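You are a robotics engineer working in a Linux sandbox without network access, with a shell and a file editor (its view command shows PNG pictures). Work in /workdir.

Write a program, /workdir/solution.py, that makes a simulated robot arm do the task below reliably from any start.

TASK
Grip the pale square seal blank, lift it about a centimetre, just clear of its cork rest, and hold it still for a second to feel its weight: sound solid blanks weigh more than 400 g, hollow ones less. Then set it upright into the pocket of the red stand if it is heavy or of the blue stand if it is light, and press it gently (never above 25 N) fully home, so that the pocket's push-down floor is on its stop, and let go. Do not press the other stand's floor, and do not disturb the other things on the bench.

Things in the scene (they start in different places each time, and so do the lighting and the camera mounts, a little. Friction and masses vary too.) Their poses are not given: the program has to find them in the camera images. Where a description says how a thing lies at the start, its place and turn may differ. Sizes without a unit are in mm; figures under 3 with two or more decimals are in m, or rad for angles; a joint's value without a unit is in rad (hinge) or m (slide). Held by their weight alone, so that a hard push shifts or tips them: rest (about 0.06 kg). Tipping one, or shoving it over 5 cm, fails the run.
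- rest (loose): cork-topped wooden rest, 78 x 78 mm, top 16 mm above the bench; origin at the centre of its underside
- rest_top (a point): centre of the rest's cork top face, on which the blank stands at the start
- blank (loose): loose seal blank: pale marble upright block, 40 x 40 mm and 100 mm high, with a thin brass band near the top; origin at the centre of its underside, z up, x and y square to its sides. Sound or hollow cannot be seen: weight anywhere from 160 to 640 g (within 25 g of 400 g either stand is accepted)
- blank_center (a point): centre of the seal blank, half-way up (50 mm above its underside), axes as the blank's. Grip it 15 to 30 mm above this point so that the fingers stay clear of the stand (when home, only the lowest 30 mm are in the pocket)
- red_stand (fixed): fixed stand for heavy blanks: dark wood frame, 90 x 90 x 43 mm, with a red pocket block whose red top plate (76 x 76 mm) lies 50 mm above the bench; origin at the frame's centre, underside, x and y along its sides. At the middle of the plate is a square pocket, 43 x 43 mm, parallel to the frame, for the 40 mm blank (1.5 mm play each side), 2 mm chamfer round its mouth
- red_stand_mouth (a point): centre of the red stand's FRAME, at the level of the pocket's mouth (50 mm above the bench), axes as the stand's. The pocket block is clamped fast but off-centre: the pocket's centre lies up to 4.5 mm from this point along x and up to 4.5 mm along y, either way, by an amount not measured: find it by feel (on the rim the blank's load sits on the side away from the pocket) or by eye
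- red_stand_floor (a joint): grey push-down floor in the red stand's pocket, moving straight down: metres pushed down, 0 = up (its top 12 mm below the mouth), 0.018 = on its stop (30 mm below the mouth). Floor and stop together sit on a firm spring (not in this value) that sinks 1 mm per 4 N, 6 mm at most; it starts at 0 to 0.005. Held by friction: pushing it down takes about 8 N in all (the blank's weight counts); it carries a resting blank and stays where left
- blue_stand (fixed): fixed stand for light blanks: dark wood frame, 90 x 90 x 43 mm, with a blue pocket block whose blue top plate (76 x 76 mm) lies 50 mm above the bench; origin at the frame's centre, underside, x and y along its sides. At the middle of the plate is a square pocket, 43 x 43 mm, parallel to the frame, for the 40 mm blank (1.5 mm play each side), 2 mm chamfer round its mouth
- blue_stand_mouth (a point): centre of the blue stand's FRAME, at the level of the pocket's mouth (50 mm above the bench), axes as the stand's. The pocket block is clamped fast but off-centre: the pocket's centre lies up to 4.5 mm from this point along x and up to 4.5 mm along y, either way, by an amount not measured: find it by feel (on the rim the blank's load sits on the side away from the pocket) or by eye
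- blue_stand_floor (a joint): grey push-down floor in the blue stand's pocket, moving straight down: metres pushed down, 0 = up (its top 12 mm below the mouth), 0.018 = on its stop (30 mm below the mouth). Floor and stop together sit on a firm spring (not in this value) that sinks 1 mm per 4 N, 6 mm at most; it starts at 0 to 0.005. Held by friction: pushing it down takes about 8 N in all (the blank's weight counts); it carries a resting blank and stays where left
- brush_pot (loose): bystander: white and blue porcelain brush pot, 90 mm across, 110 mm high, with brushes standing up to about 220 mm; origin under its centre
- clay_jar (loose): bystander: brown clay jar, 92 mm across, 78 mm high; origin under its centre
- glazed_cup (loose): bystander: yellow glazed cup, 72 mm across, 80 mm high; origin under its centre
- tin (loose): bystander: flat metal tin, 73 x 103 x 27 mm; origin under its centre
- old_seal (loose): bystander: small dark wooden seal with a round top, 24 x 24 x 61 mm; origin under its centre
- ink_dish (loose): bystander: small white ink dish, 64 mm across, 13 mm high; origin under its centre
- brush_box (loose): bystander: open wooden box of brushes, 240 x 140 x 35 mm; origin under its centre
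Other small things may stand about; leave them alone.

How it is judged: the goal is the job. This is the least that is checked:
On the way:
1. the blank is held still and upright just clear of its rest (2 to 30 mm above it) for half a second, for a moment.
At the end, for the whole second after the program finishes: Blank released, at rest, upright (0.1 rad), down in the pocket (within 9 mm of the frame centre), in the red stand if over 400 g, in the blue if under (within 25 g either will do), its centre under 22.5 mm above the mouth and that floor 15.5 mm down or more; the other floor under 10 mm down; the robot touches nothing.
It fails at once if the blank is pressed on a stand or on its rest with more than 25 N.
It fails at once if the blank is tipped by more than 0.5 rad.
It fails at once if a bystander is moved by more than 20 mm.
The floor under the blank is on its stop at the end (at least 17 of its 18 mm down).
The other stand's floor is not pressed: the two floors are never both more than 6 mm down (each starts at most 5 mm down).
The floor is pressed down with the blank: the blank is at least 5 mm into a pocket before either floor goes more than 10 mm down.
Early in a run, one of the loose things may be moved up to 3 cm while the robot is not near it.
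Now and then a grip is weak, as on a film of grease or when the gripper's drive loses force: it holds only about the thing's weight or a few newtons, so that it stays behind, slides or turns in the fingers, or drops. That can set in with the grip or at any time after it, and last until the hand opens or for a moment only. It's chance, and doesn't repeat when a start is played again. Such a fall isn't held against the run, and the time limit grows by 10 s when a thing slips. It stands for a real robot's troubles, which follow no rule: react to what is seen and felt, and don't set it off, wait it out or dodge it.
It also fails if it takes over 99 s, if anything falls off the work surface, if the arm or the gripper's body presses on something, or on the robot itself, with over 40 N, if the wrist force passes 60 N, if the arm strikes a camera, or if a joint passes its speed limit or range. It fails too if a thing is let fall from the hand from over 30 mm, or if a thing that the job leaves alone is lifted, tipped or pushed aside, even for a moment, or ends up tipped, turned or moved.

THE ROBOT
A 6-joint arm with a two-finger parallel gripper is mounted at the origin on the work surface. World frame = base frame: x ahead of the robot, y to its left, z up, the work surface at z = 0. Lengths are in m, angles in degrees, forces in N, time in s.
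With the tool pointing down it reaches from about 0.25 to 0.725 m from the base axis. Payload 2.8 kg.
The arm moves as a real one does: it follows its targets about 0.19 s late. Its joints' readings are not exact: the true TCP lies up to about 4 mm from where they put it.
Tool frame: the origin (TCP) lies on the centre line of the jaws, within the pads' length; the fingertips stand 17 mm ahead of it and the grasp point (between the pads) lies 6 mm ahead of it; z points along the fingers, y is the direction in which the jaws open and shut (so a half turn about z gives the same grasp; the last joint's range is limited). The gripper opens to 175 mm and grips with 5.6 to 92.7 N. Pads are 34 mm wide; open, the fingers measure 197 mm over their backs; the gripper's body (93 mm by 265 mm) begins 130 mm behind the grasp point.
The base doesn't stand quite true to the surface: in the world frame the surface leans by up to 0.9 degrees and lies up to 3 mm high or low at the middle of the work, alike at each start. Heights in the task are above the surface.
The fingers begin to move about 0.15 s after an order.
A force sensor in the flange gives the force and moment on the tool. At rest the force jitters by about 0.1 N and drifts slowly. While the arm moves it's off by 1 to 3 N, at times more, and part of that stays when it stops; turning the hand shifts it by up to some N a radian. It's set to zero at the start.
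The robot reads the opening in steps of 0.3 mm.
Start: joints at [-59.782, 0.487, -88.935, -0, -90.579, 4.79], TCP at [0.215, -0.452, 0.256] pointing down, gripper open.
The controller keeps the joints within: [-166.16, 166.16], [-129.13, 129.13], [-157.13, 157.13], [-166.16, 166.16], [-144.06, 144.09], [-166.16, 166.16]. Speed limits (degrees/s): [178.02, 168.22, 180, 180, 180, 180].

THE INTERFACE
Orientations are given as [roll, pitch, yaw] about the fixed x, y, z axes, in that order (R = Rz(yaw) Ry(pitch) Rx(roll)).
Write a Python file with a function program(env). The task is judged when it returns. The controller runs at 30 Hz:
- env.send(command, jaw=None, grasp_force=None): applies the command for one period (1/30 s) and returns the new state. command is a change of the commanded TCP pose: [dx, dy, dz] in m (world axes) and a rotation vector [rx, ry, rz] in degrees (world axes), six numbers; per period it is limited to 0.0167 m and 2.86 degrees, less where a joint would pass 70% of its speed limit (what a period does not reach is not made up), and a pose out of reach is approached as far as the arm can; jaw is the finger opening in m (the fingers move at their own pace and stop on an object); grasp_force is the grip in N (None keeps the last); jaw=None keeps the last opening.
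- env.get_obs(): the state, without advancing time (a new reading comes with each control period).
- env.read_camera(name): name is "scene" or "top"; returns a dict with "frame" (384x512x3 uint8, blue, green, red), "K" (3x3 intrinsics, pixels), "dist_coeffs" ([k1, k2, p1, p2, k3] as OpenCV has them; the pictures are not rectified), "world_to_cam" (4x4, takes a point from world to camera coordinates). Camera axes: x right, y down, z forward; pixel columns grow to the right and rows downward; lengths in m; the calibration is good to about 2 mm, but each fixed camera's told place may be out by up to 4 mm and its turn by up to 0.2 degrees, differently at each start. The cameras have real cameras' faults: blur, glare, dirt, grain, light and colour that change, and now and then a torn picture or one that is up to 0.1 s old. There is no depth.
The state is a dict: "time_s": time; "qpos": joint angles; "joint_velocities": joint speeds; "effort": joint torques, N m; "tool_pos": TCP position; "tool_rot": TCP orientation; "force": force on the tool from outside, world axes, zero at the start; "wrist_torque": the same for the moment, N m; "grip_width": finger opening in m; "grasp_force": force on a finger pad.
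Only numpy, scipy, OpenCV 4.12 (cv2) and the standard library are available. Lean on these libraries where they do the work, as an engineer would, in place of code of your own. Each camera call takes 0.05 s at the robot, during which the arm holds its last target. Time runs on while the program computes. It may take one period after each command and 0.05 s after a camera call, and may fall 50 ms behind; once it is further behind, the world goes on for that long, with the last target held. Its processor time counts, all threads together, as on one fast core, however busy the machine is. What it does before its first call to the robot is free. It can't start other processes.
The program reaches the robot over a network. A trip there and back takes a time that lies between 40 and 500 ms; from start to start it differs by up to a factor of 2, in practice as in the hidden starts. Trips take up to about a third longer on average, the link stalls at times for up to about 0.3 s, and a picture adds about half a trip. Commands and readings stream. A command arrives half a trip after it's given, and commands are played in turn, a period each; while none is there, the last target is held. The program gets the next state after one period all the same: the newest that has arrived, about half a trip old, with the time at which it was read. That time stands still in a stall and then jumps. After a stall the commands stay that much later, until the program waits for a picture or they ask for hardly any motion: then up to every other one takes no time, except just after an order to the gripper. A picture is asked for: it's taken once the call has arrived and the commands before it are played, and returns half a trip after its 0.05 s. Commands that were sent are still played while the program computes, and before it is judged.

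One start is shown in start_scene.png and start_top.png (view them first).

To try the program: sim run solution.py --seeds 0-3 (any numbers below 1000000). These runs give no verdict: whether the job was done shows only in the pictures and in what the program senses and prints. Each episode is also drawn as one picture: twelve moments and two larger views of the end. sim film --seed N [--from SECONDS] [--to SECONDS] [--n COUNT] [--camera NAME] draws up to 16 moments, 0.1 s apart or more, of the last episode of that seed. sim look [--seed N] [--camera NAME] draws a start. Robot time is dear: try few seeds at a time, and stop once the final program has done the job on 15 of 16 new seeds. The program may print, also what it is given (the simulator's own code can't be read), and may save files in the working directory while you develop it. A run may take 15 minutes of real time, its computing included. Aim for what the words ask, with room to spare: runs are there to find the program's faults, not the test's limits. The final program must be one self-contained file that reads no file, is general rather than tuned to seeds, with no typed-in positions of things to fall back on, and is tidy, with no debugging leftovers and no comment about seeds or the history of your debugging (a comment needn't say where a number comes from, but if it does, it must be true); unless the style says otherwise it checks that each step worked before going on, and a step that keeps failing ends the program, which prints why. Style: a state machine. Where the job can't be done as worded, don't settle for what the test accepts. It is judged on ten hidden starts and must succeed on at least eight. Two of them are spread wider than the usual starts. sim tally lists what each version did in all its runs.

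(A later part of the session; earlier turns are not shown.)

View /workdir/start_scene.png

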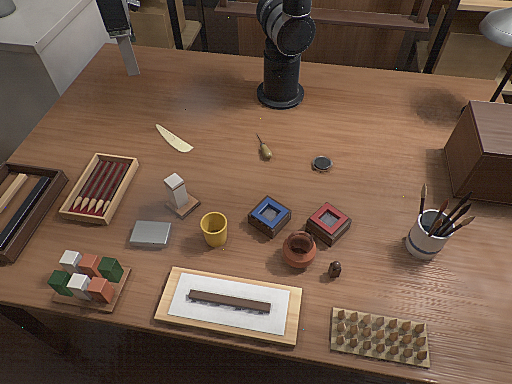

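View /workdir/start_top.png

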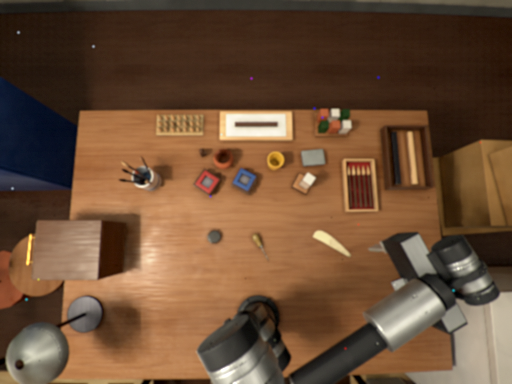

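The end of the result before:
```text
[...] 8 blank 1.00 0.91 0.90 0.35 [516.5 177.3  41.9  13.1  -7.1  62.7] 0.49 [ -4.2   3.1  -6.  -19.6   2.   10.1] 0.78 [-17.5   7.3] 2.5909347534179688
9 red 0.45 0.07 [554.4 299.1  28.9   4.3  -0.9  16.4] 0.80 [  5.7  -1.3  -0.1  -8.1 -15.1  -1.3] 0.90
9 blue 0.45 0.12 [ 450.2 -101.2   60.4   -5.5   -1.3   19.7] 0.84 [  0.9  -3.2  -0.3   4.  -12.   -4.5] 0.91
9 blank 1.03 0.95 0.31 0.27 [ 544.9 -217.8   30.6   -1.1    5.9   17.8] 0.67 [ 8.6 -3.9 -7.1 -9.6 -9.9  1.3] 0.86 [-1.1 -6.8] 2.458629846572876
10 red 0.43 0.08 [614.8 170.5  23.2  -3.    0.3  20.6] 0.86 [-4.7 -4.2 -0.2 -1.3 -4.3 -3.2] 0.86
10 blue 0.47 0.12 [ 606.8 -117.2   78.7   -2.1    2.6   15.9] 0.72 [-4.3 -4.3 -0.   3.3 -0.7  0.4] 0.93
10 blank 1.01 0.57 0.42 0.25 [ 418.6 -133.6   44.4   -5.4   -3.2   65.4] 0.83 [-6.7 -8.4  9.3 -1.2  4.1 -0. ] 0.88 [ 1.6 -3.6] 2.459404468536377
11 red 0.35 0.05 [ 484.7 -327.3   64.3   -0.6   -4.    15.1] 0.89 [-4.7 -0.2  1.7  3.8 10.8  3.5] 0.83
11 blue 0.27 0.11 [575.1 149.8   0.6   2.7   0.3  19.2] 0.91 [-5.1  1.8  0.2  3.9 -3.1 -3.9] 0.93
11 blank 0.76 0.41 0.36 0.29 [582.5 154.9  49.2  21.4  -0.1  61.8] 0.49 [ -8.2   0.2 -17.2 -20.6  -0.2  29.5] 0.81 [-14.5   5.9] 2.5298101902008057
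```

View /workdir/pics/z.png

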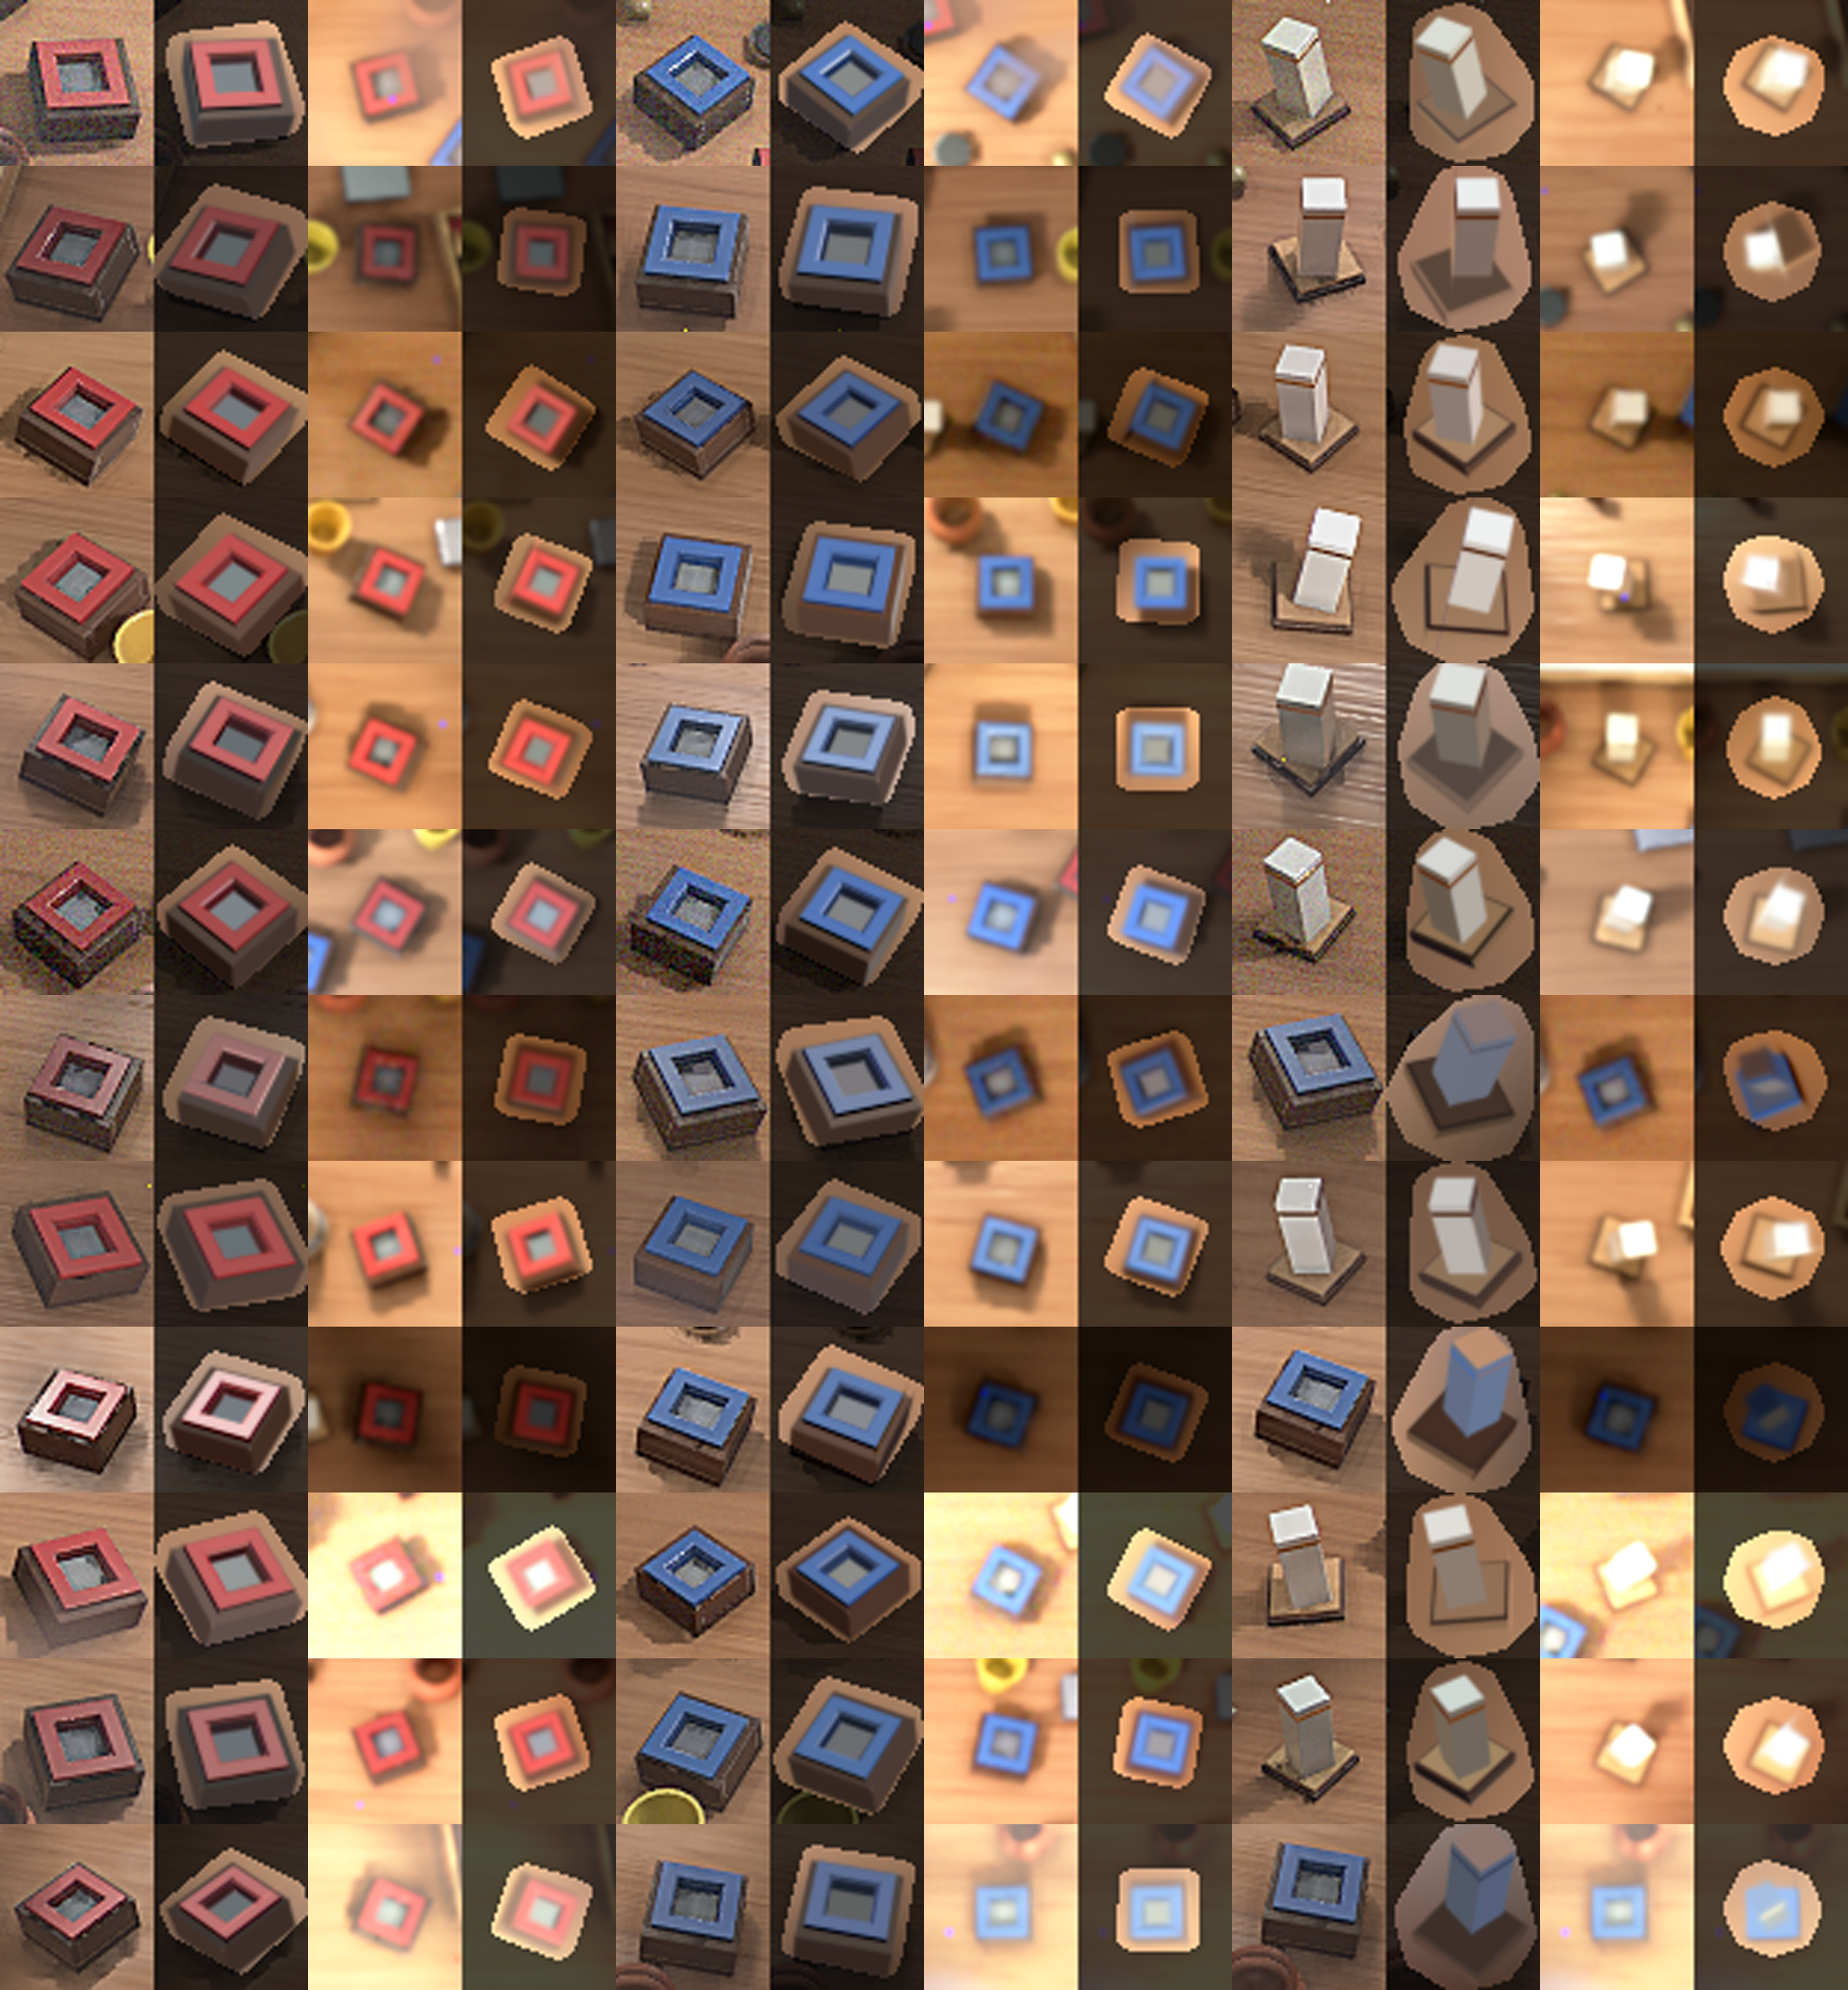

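```bash
cd /workdir; cp vis.py probe2.py; cat >> probe2.py <<'E'

import pickle
from scipy.spatial.transform import Rotation
def program(env):
    V=[View(n,[env.read_camera(n) for _ in range(2)]) for n in ('scene','top')]
    ID='%06d'%int(abs(V[0].t[0])*1e6)
    x,y,yaw,*_=spot_stand(V,'red'); ra=fit_stand(V[0],x,y,yaw)[0]; rb=fit_stand(V[1],x,y,yaw)[0]
    C=spot_blank(V[0],REST_H); a=fit_blank(V[0],*C[0][:2])[0]
    off=(rb[:2]-ra[:2])/2
    B=a[:2]+off; P=ra[:2]+off
    wrap=lambda v:(v+45)%90-45
    o=env.get_obs(); S={'p':o['tool_pos'].copy(),'yaw':o['tool_rot'][2],'o':o,'tag':'', 'n':0}
    L=[]; shots=[]
    def step(d=(0,0,0),r=0,**k):
        S['p']=S['p']+d; S['yaw']+=r
        o=env.send([*d,0,0,r],**k); S['o']=o; L.append(dict(o,cmd=S['p'].copy(),tag=S['tag'])); return o
    def hold(T,tag,**k):
        S['tag']=tag
        for _ in range(int(T*30)): step(**k)
    def move(p,T,tag,yaw=None,**k):
        S['tag']=tag
        n=int(T*30); u=np.linspace(0,1,n+1); s=np.diff(10*u**3-15*u**4+6*u**5)
        d=np.array(p)-S['p']; r=0 if yaw is None else yaw-S['yaw']
        for w in s: step(d*w,r*w,**k)
    def shot(tag):
        shots.append((tag,S['o'],{n:[env.read_camera(n)] for n in ('scene','top')}))
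    hold(.5,'h0')
    move([*B,.2],2.5,'over',wrap(np.degrees(a[2])),jaw=.075); hold(1,'h1')
    move([*B,.097],1.5,'down'); hold(1.5,'h2')
    move([*B,.109],1,'up0'); hold(1.5,'tare')
    move([*B,.097],1,'down0'); hold(1.5,'h3')
    hold(2,'close',jaw=0.0,grasp_force=30)
    move([*B,.109],1,'up1'); hold(2,'weigh'); shot('lift')
    move([*B,.115],1,'up2'); hold(1.5,'weigh2')
    move([*B,.109],1,'dn2'); hold(1.5,'weigh3')
    move([*B,.2],1.5,'up3'); hold(1,'h4')
    move([*P,.2],2,'carry',wrap(np.degrees(ra[2]))); hold(1,'h5')
    move([*P,.141],1.5,'dn'); hold(1.5,'hover'); shot('hover')
    f0=S['o']['force'].copy(); S['tag']='touch'
    while S['p'][2]>0.09:
        o=step((0,0,-0.0001))
        if o['force'][2]-f0[2]>13 or (o['force'][2]-f0[2]>3 and S['p'][2]>.125): break
    hold(1.5,'pressed'); shot('pressed')
    hold(1.5,'open',jaw=.07); move([*P,.2],1.5,'away'); hold(.5,'end')
    pickle.dump((L,shots,dict(a=a,ra=ra,rb=rb)),open('data/r%s.pkl'%ID,'wb')); print(ID,B,P)
E
sim run probe2.py --seeds 2-3
cat > plot.py <<'E'
import pickle,sys,cv2,numpy as np
def plot(L,fn,t0=0,t1=1e9):
    L=[l for l in L if t0<=l['time_s']<=t1]
    t=np.array([l['time_s'] for l in L]); g=lambda k:np.array([l[k] for l in L])
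    P=[('F',g('force')),('T',g('wrist_torque')),('cmd-pos mm',np.clip((g('cmd')-g('tool_pos'))*1e3,-5,5)),('z',g('tool_pos')[:,2:]*1e3),('eff',g('effort')[:,1:3]-g('effort')[len(L)//3,1:3]),('grip',np.c_[g('grip_width')*1e3,g('grasp_force')])]
    W,H=1800,250; im=np.full((H*len(P),W,3),255,np.uint8); X=(60+(t-t[0])/(t[-1]-t[0])*(W-70)).astype(int)
    for i,(n,y) in enumerate(P):
        lo,hi=y.min(),y.max()+1e-9
        for v in np.linspace(lo,hi,6):
            yy=int(i*H+H-10-(v-lo)/(hi-lo)*(H-30)); cv2.line(im,(60,yy),(W,yy),(225,)*3); cv2.putText(im,'%.2f'%v,(0,yy),0,.4,(0,0,0))
        for k in range(y.shape[1]):
            cv2.polylines(im,[np.c_[X,(i*H+H-10-(y[:,k]-lo)/(hi-lo)*(H-30)).astype(int)].astype(np.int32)],False,[(0,0,220),(0,160,0),(220,0,0)][k])
        cv2.putText(im,n,(70,i*H+15),0,.5,(0,0,0))
    c=0
    for j in range(1,len(L)):
        if L[j]['tag']!=L[j-1]['tag']:
            c+=1; cv2.line(im,(X[j],0),(X[j],len(im)),(200,)*3); cv2.putText(im,'%s %.0f'%(L[j]['tag'],t[j]),(X[j],H*3+30+c%4*14),0,.4,(0,0,0))
    cv2.imwrite(fn,im)
if __name__=='__main__':
    plot(pickle.load(open(sys.argv[1],'rb'))[0],'pics/plot.png',*map(float,sys.argv[2:]))
E
python3 plot.py data/r117148.pkl
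```

View /workdir/pics/plot.png

```text
seed 2: ran (45.57 s, 0.87 s of it while the program computed)
  peaks (forces smoothed over 0.04 s; joint_speed as a share of its limit): {'wrist_N': 10.56, 'joint_speed': 0.35}
  printed:
    117148 [ 0.47541967 -0.0881678 ] [0.4493329  0.27665718]
seed 3: stopped at 7.52 s: the force at the wrist passed 60 N (7.52 s, 0.88 s of it while the program computed)
  peaks (forces smoothed over 0.04 s; joint_speed as a share of its limit): {'wrist_N': 61.57, 'joint_speed': 0.41}
seed 2 drawn, picture: /workdir/pics/film_18_2.png
seed 3 drawn, picture: /workdir/pics/film_18_3.png
2 run
```

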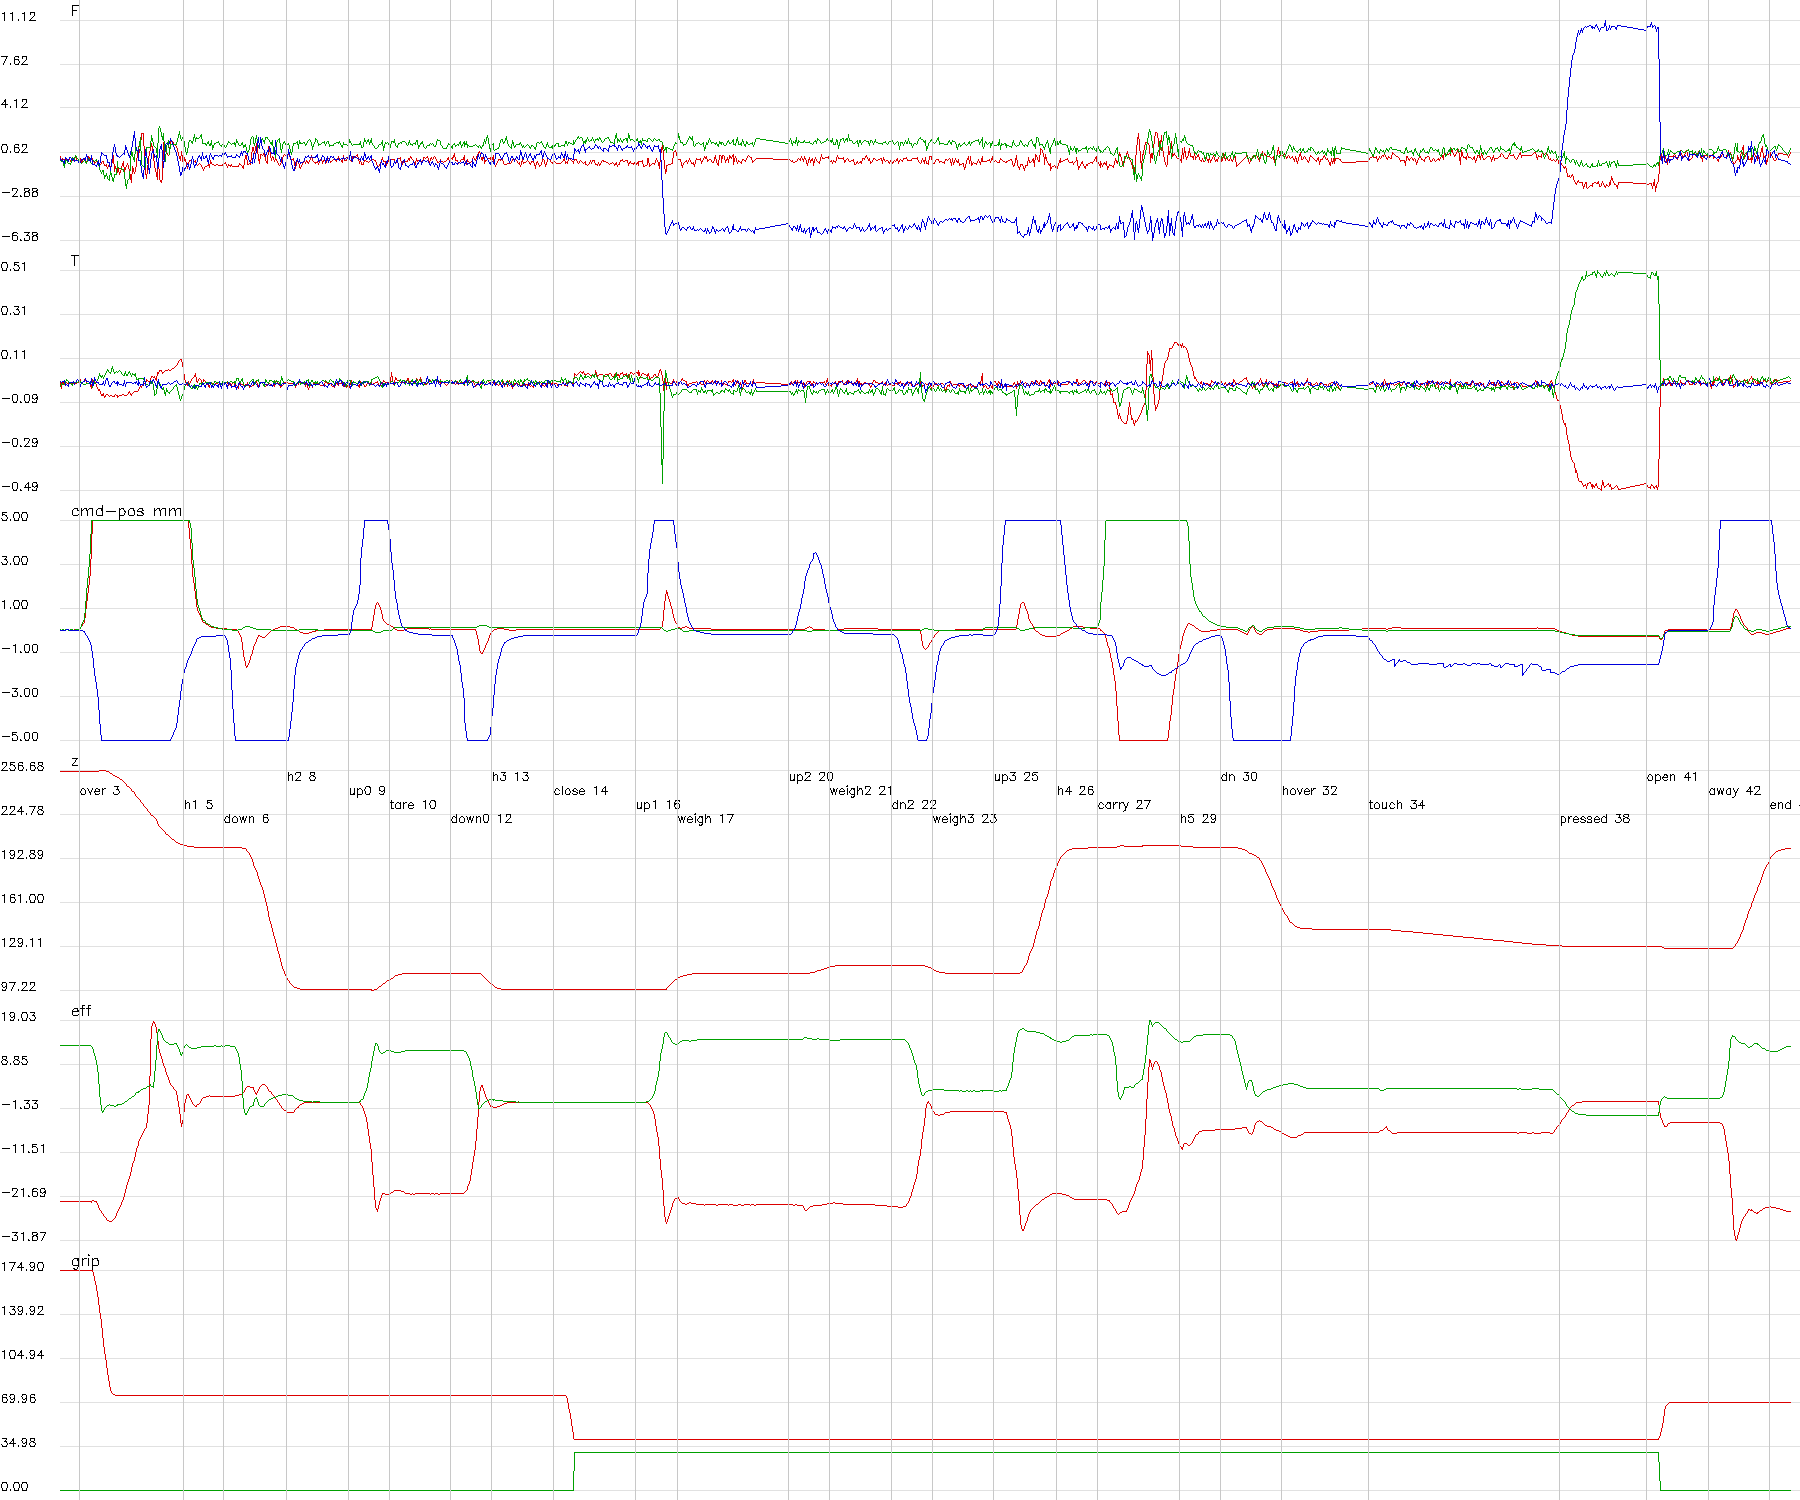

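View /workdir/pics/film_18_3.png

View /workdir/pics/film_18_2.png

```bash
cd /workdir; cat > seg.py <<'E'
import pickle,sys,numpy as np,itertools
np.set_printoptions(precision=3,suppress=True,linewidth=200)
L=pickle.load(open(sys.argv[1],'rb'))[0]
for tag,g in itertools.groupby(L,lambda l:l['tag']):
    g=list(g)[-25:]; m=lambda k:np.mean([l[k] for l in g],0)
    print('%-8s'%tag,'%.1f'%g[-1]['time_s'],m('force'),np.std([l['force'][2] for l in g]).round(2),m('wrist_torque'),m('effort')[1:3],g[-1]['tool_pos']*1e3,g[-1]['tool_rot'],g[-1]['grip_width'])
E
python3 seg.py data/r117148.pkl
```

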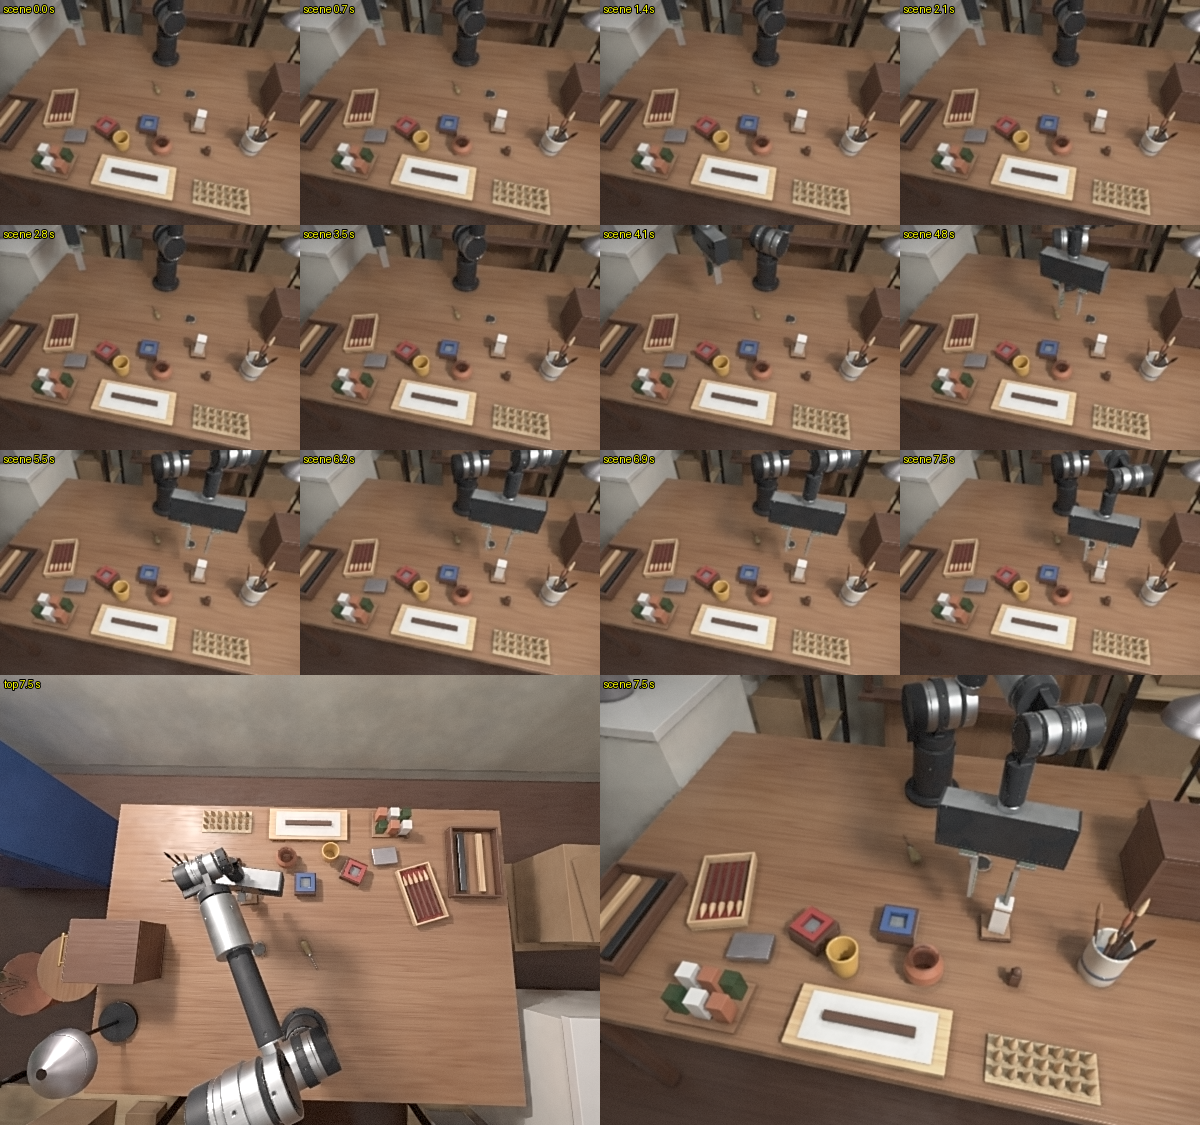

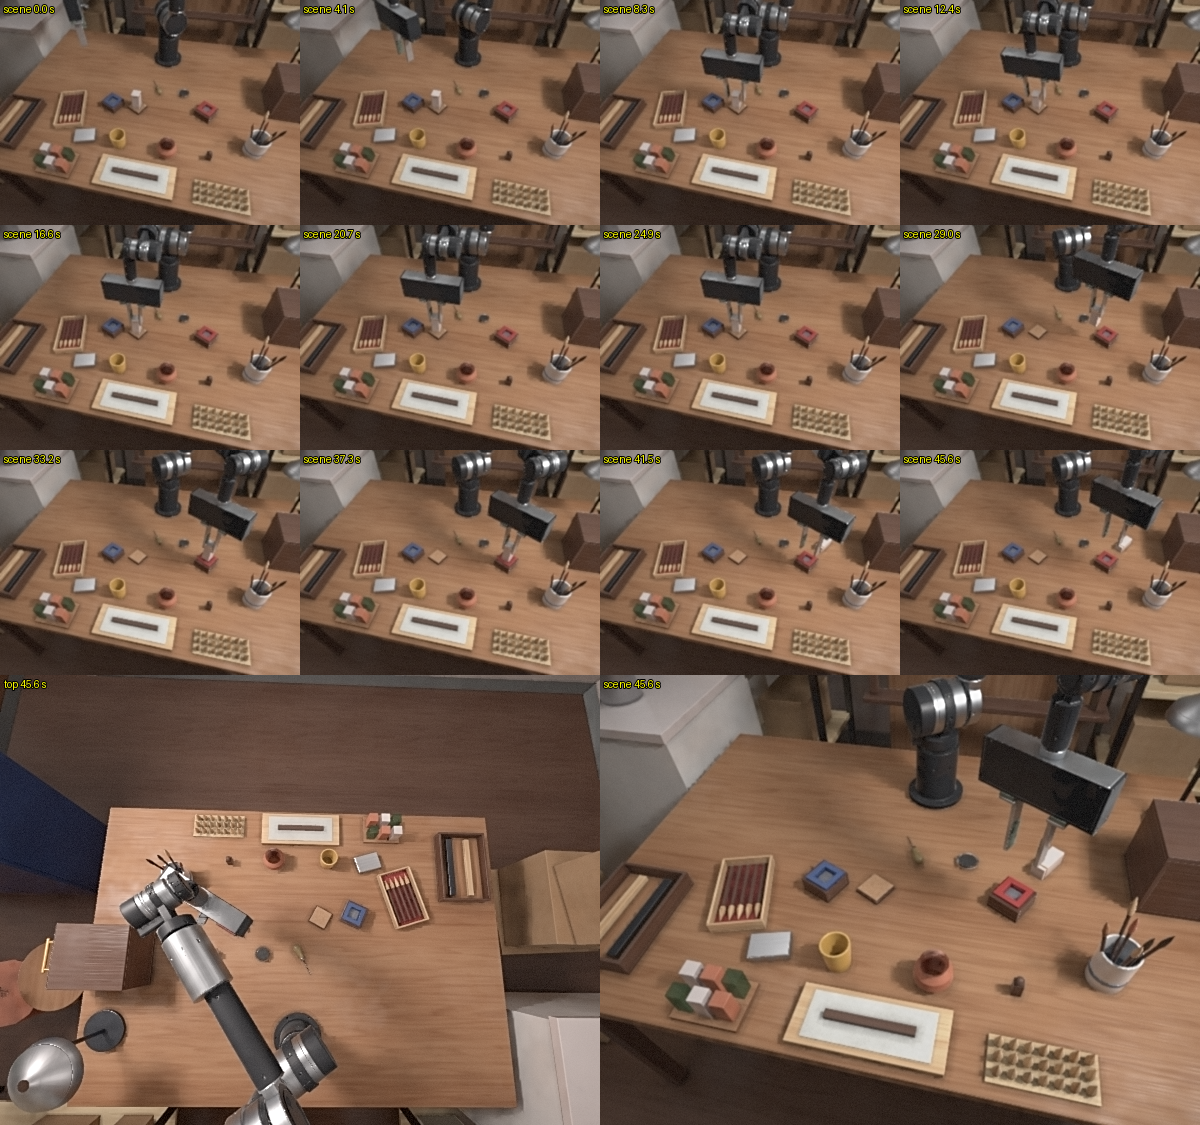

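```text
h0       2.5 [ 0.009 -0.097 -0.015] 0.15 [-0.002  0.001  0.002] [-38.415  31.396] [ 214.707 -451.528  255.291] [-179.996    0.026  -64.572] 0.1749
over     5.0 [0.35  1.356 0.468] 0.96 [ 0.054 -0.03  -0.003] [-7.87  30.047] [ 465.331 -100.273  202.569] [-179.994   -0.031   -3.949] 0.07504799999999999
h1       6.0 [-0.363  1.389  0.09 ] 0.34 [ 0.004 -0.005 -0.011] [-14.637  31.015] [475.365 -88.209 200.236] [-179.994   -0.001   -1.803] 0.07504799999999999
down     7.5 [0.287 1.327 0.531] 0.59 [-0.007  0.007 -0.005] [-13.512  18.638] [475.244 -88.145 109.597] [-179.991    0.045   -1.798] 0.07504799999999999
h2       9.0 [-0.08   1.303  0.122] 0.16 [-0.006  0.004 -0.004] [-15.466  18.234] [475.392 -88.163  97.224] [-179.994   -0.      -1.798] 0.07504799999999999
up0      10.0 [-0.103  1.28  -0.092] 0.35 [-0.002  0.003 -0.003] [-26.37   24.664] [475.147 -88.138 103.926] [-179.991    0.053   -1.798] 0.07504799999999999
tare     11.5 [-0.016  1.228 -0.302] 0.19 [ 0.007  0.007 -0.001] [-36.645  30.17 ] [475.383 -88.284 109.237] [179.988   0.001  -1.793] 0.07504799999999999
down0    12.5 [ 0.019  1.21  -0.094] 0.34 [ 0.002  0.004 -0.002] [-25.968  23.996] [475.587 -88.302 101.751] [179.985  -0.052  -1.792] 0.07504799999999999
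h3       14.0 [-0.22   1.124  0.288] 0.24 [-0.005  0.006 -0.007] [-15.455  18.229] [475.38  -88.283  97.235] [179.988   0.002  -1.792] 0.07504799999999999
close    16.0 [-0.245  1.562  0.963] 0.17 [ 0.038  0.022 -0.004] [-15.421  18.195] [475.385 -88.271  97.24 ] [179.99    0.001  -1.79 ] 0.040068
up1      17.0 [-0.214  1.312 -1.5  ] 3.1 [ 0.023 -0.011 -0.007] [-28.024  26.016] [475.09  -88.238 104.862] [179.995   0.066  -1.791] 0.040068
weigh    19.0 [ 0.011  1.328 -5.587] 0.16 [-0.    -0.036 -0.005] [-39.201  32.64 ] [475.39  -88.13  109.216] [-179.989   -0.      -1.797] 0.040068
up2      20.7 [ 0.005  1.433 -5.61 ] 0.24 [ 0.002 -0.038 -0.006] [-39.43   32.794] [475.43  -88.134 113.617] [-179.99    -0.007   -1.797] 0.040068
weigh2   22.2 [-0.063  1.381 -5.492] 0.17 [-0.001 -0.038 -0.007] [-39.221  32.744] [475.381 -88.129 115.195] [-179.989    0.002   -1.797] 0.040068
dn2      23.2 [-0.021  1.349 -5.295] 0.31 [-0.005 -0.036 -0.008] [-30.798  26.75 ] [475.948 -88.184 112.637] [-179.999   -0.138   -1.796] 0.040068
weigh3   24.7 [-0.181  1.311 -4.711] 0.17 [-0.01  -0.036 -0.008] [-17.614  20.791] [475.377 -88.265 109.233] [179.991   0.001  -1.791] 0.040068
up3      26.2 [-0.161  1.197 -5.372] 0.51 [-0.003 -0.038 -0.006] [-39.563  34.083] [475.706 -88.298 183.211] [179.988  -0.039  -1.792] 0.040068
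h4       27.2 [-0.213  0.931 -5.39 ] 0.21 [ 0.001 -0.037 -0.003] [-37.597  33.304] [475.356 -88.262 200.201] [179.991   0.005  -1.799] 0.040068
carry    29.2 [ 0.69   1.178 -5.193] 0.72 [ 0.065 -0.016 -0.005] [-14.007  34.234] [450.612 249.949 201.668] [-179.902   -0.062  -28.116] 0.040068
h5       30.2 [ 0.125  0.637 -5.155] 0.25 [ 0.025 -0.018 -0.009] [-22.875  33.447] [449.322 276.464 200.255] [179.992  -0.008 -30.442] 0.040068
dn       31.7 [ 0.245  0.256 -4.914] 0.44 [-0.005 -0.019 -0.004] [-21.303  21.287] [449.259 276.507 160.15 ] [179.972   0.001 -30.433] 0.040068
hover    33.2 [ 0.015  0.678 -5.079] 0.16 [-0.007 -0.024 -0.008] [-22.403  21.404] [449.342 276.568 141.239] [179.996  -0.009 -30.432] 0.040068
touch    38.4 [ 0.272  0.619 -4.576] 0.8 [-0.013 -0.017 -0.005] [-22.443  21.137] [449.346 276.732 129.244] [-179.981    0.002  -30.438] 0.040068
pressed  39.9 [-1.972 -0.371 10.543] 0.18 [-0.469  0.495 -0.018] [-15.321  15.204] [449.624 276.908 128.76 ] [-179.929   -0.024  -30.437] 0.040068
open     42.1 [0.355 0.589 0.276] 0.19 [ 0.     0.015 -0.002] [-20.177  19.016] [449.334 276.718 127.218] [-179.988    0.005  -30.437] 0.06996
away     43.6 [0.281 0.806 0.1  ] 0.65 [ 0.007  0.009 -0.008] [-41.673  31.323] [449.517 276.698 191.025] [-179.977   -0.021  -30.434] 0.06996
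end      44.1 [0.335 0.936 0.117] 0.28 [ 0.005  0.015 -0.008] [-40.055  30.289] [449.253 276.504 199.937] [179.978  -0.001 -30.434] 0.06996
```

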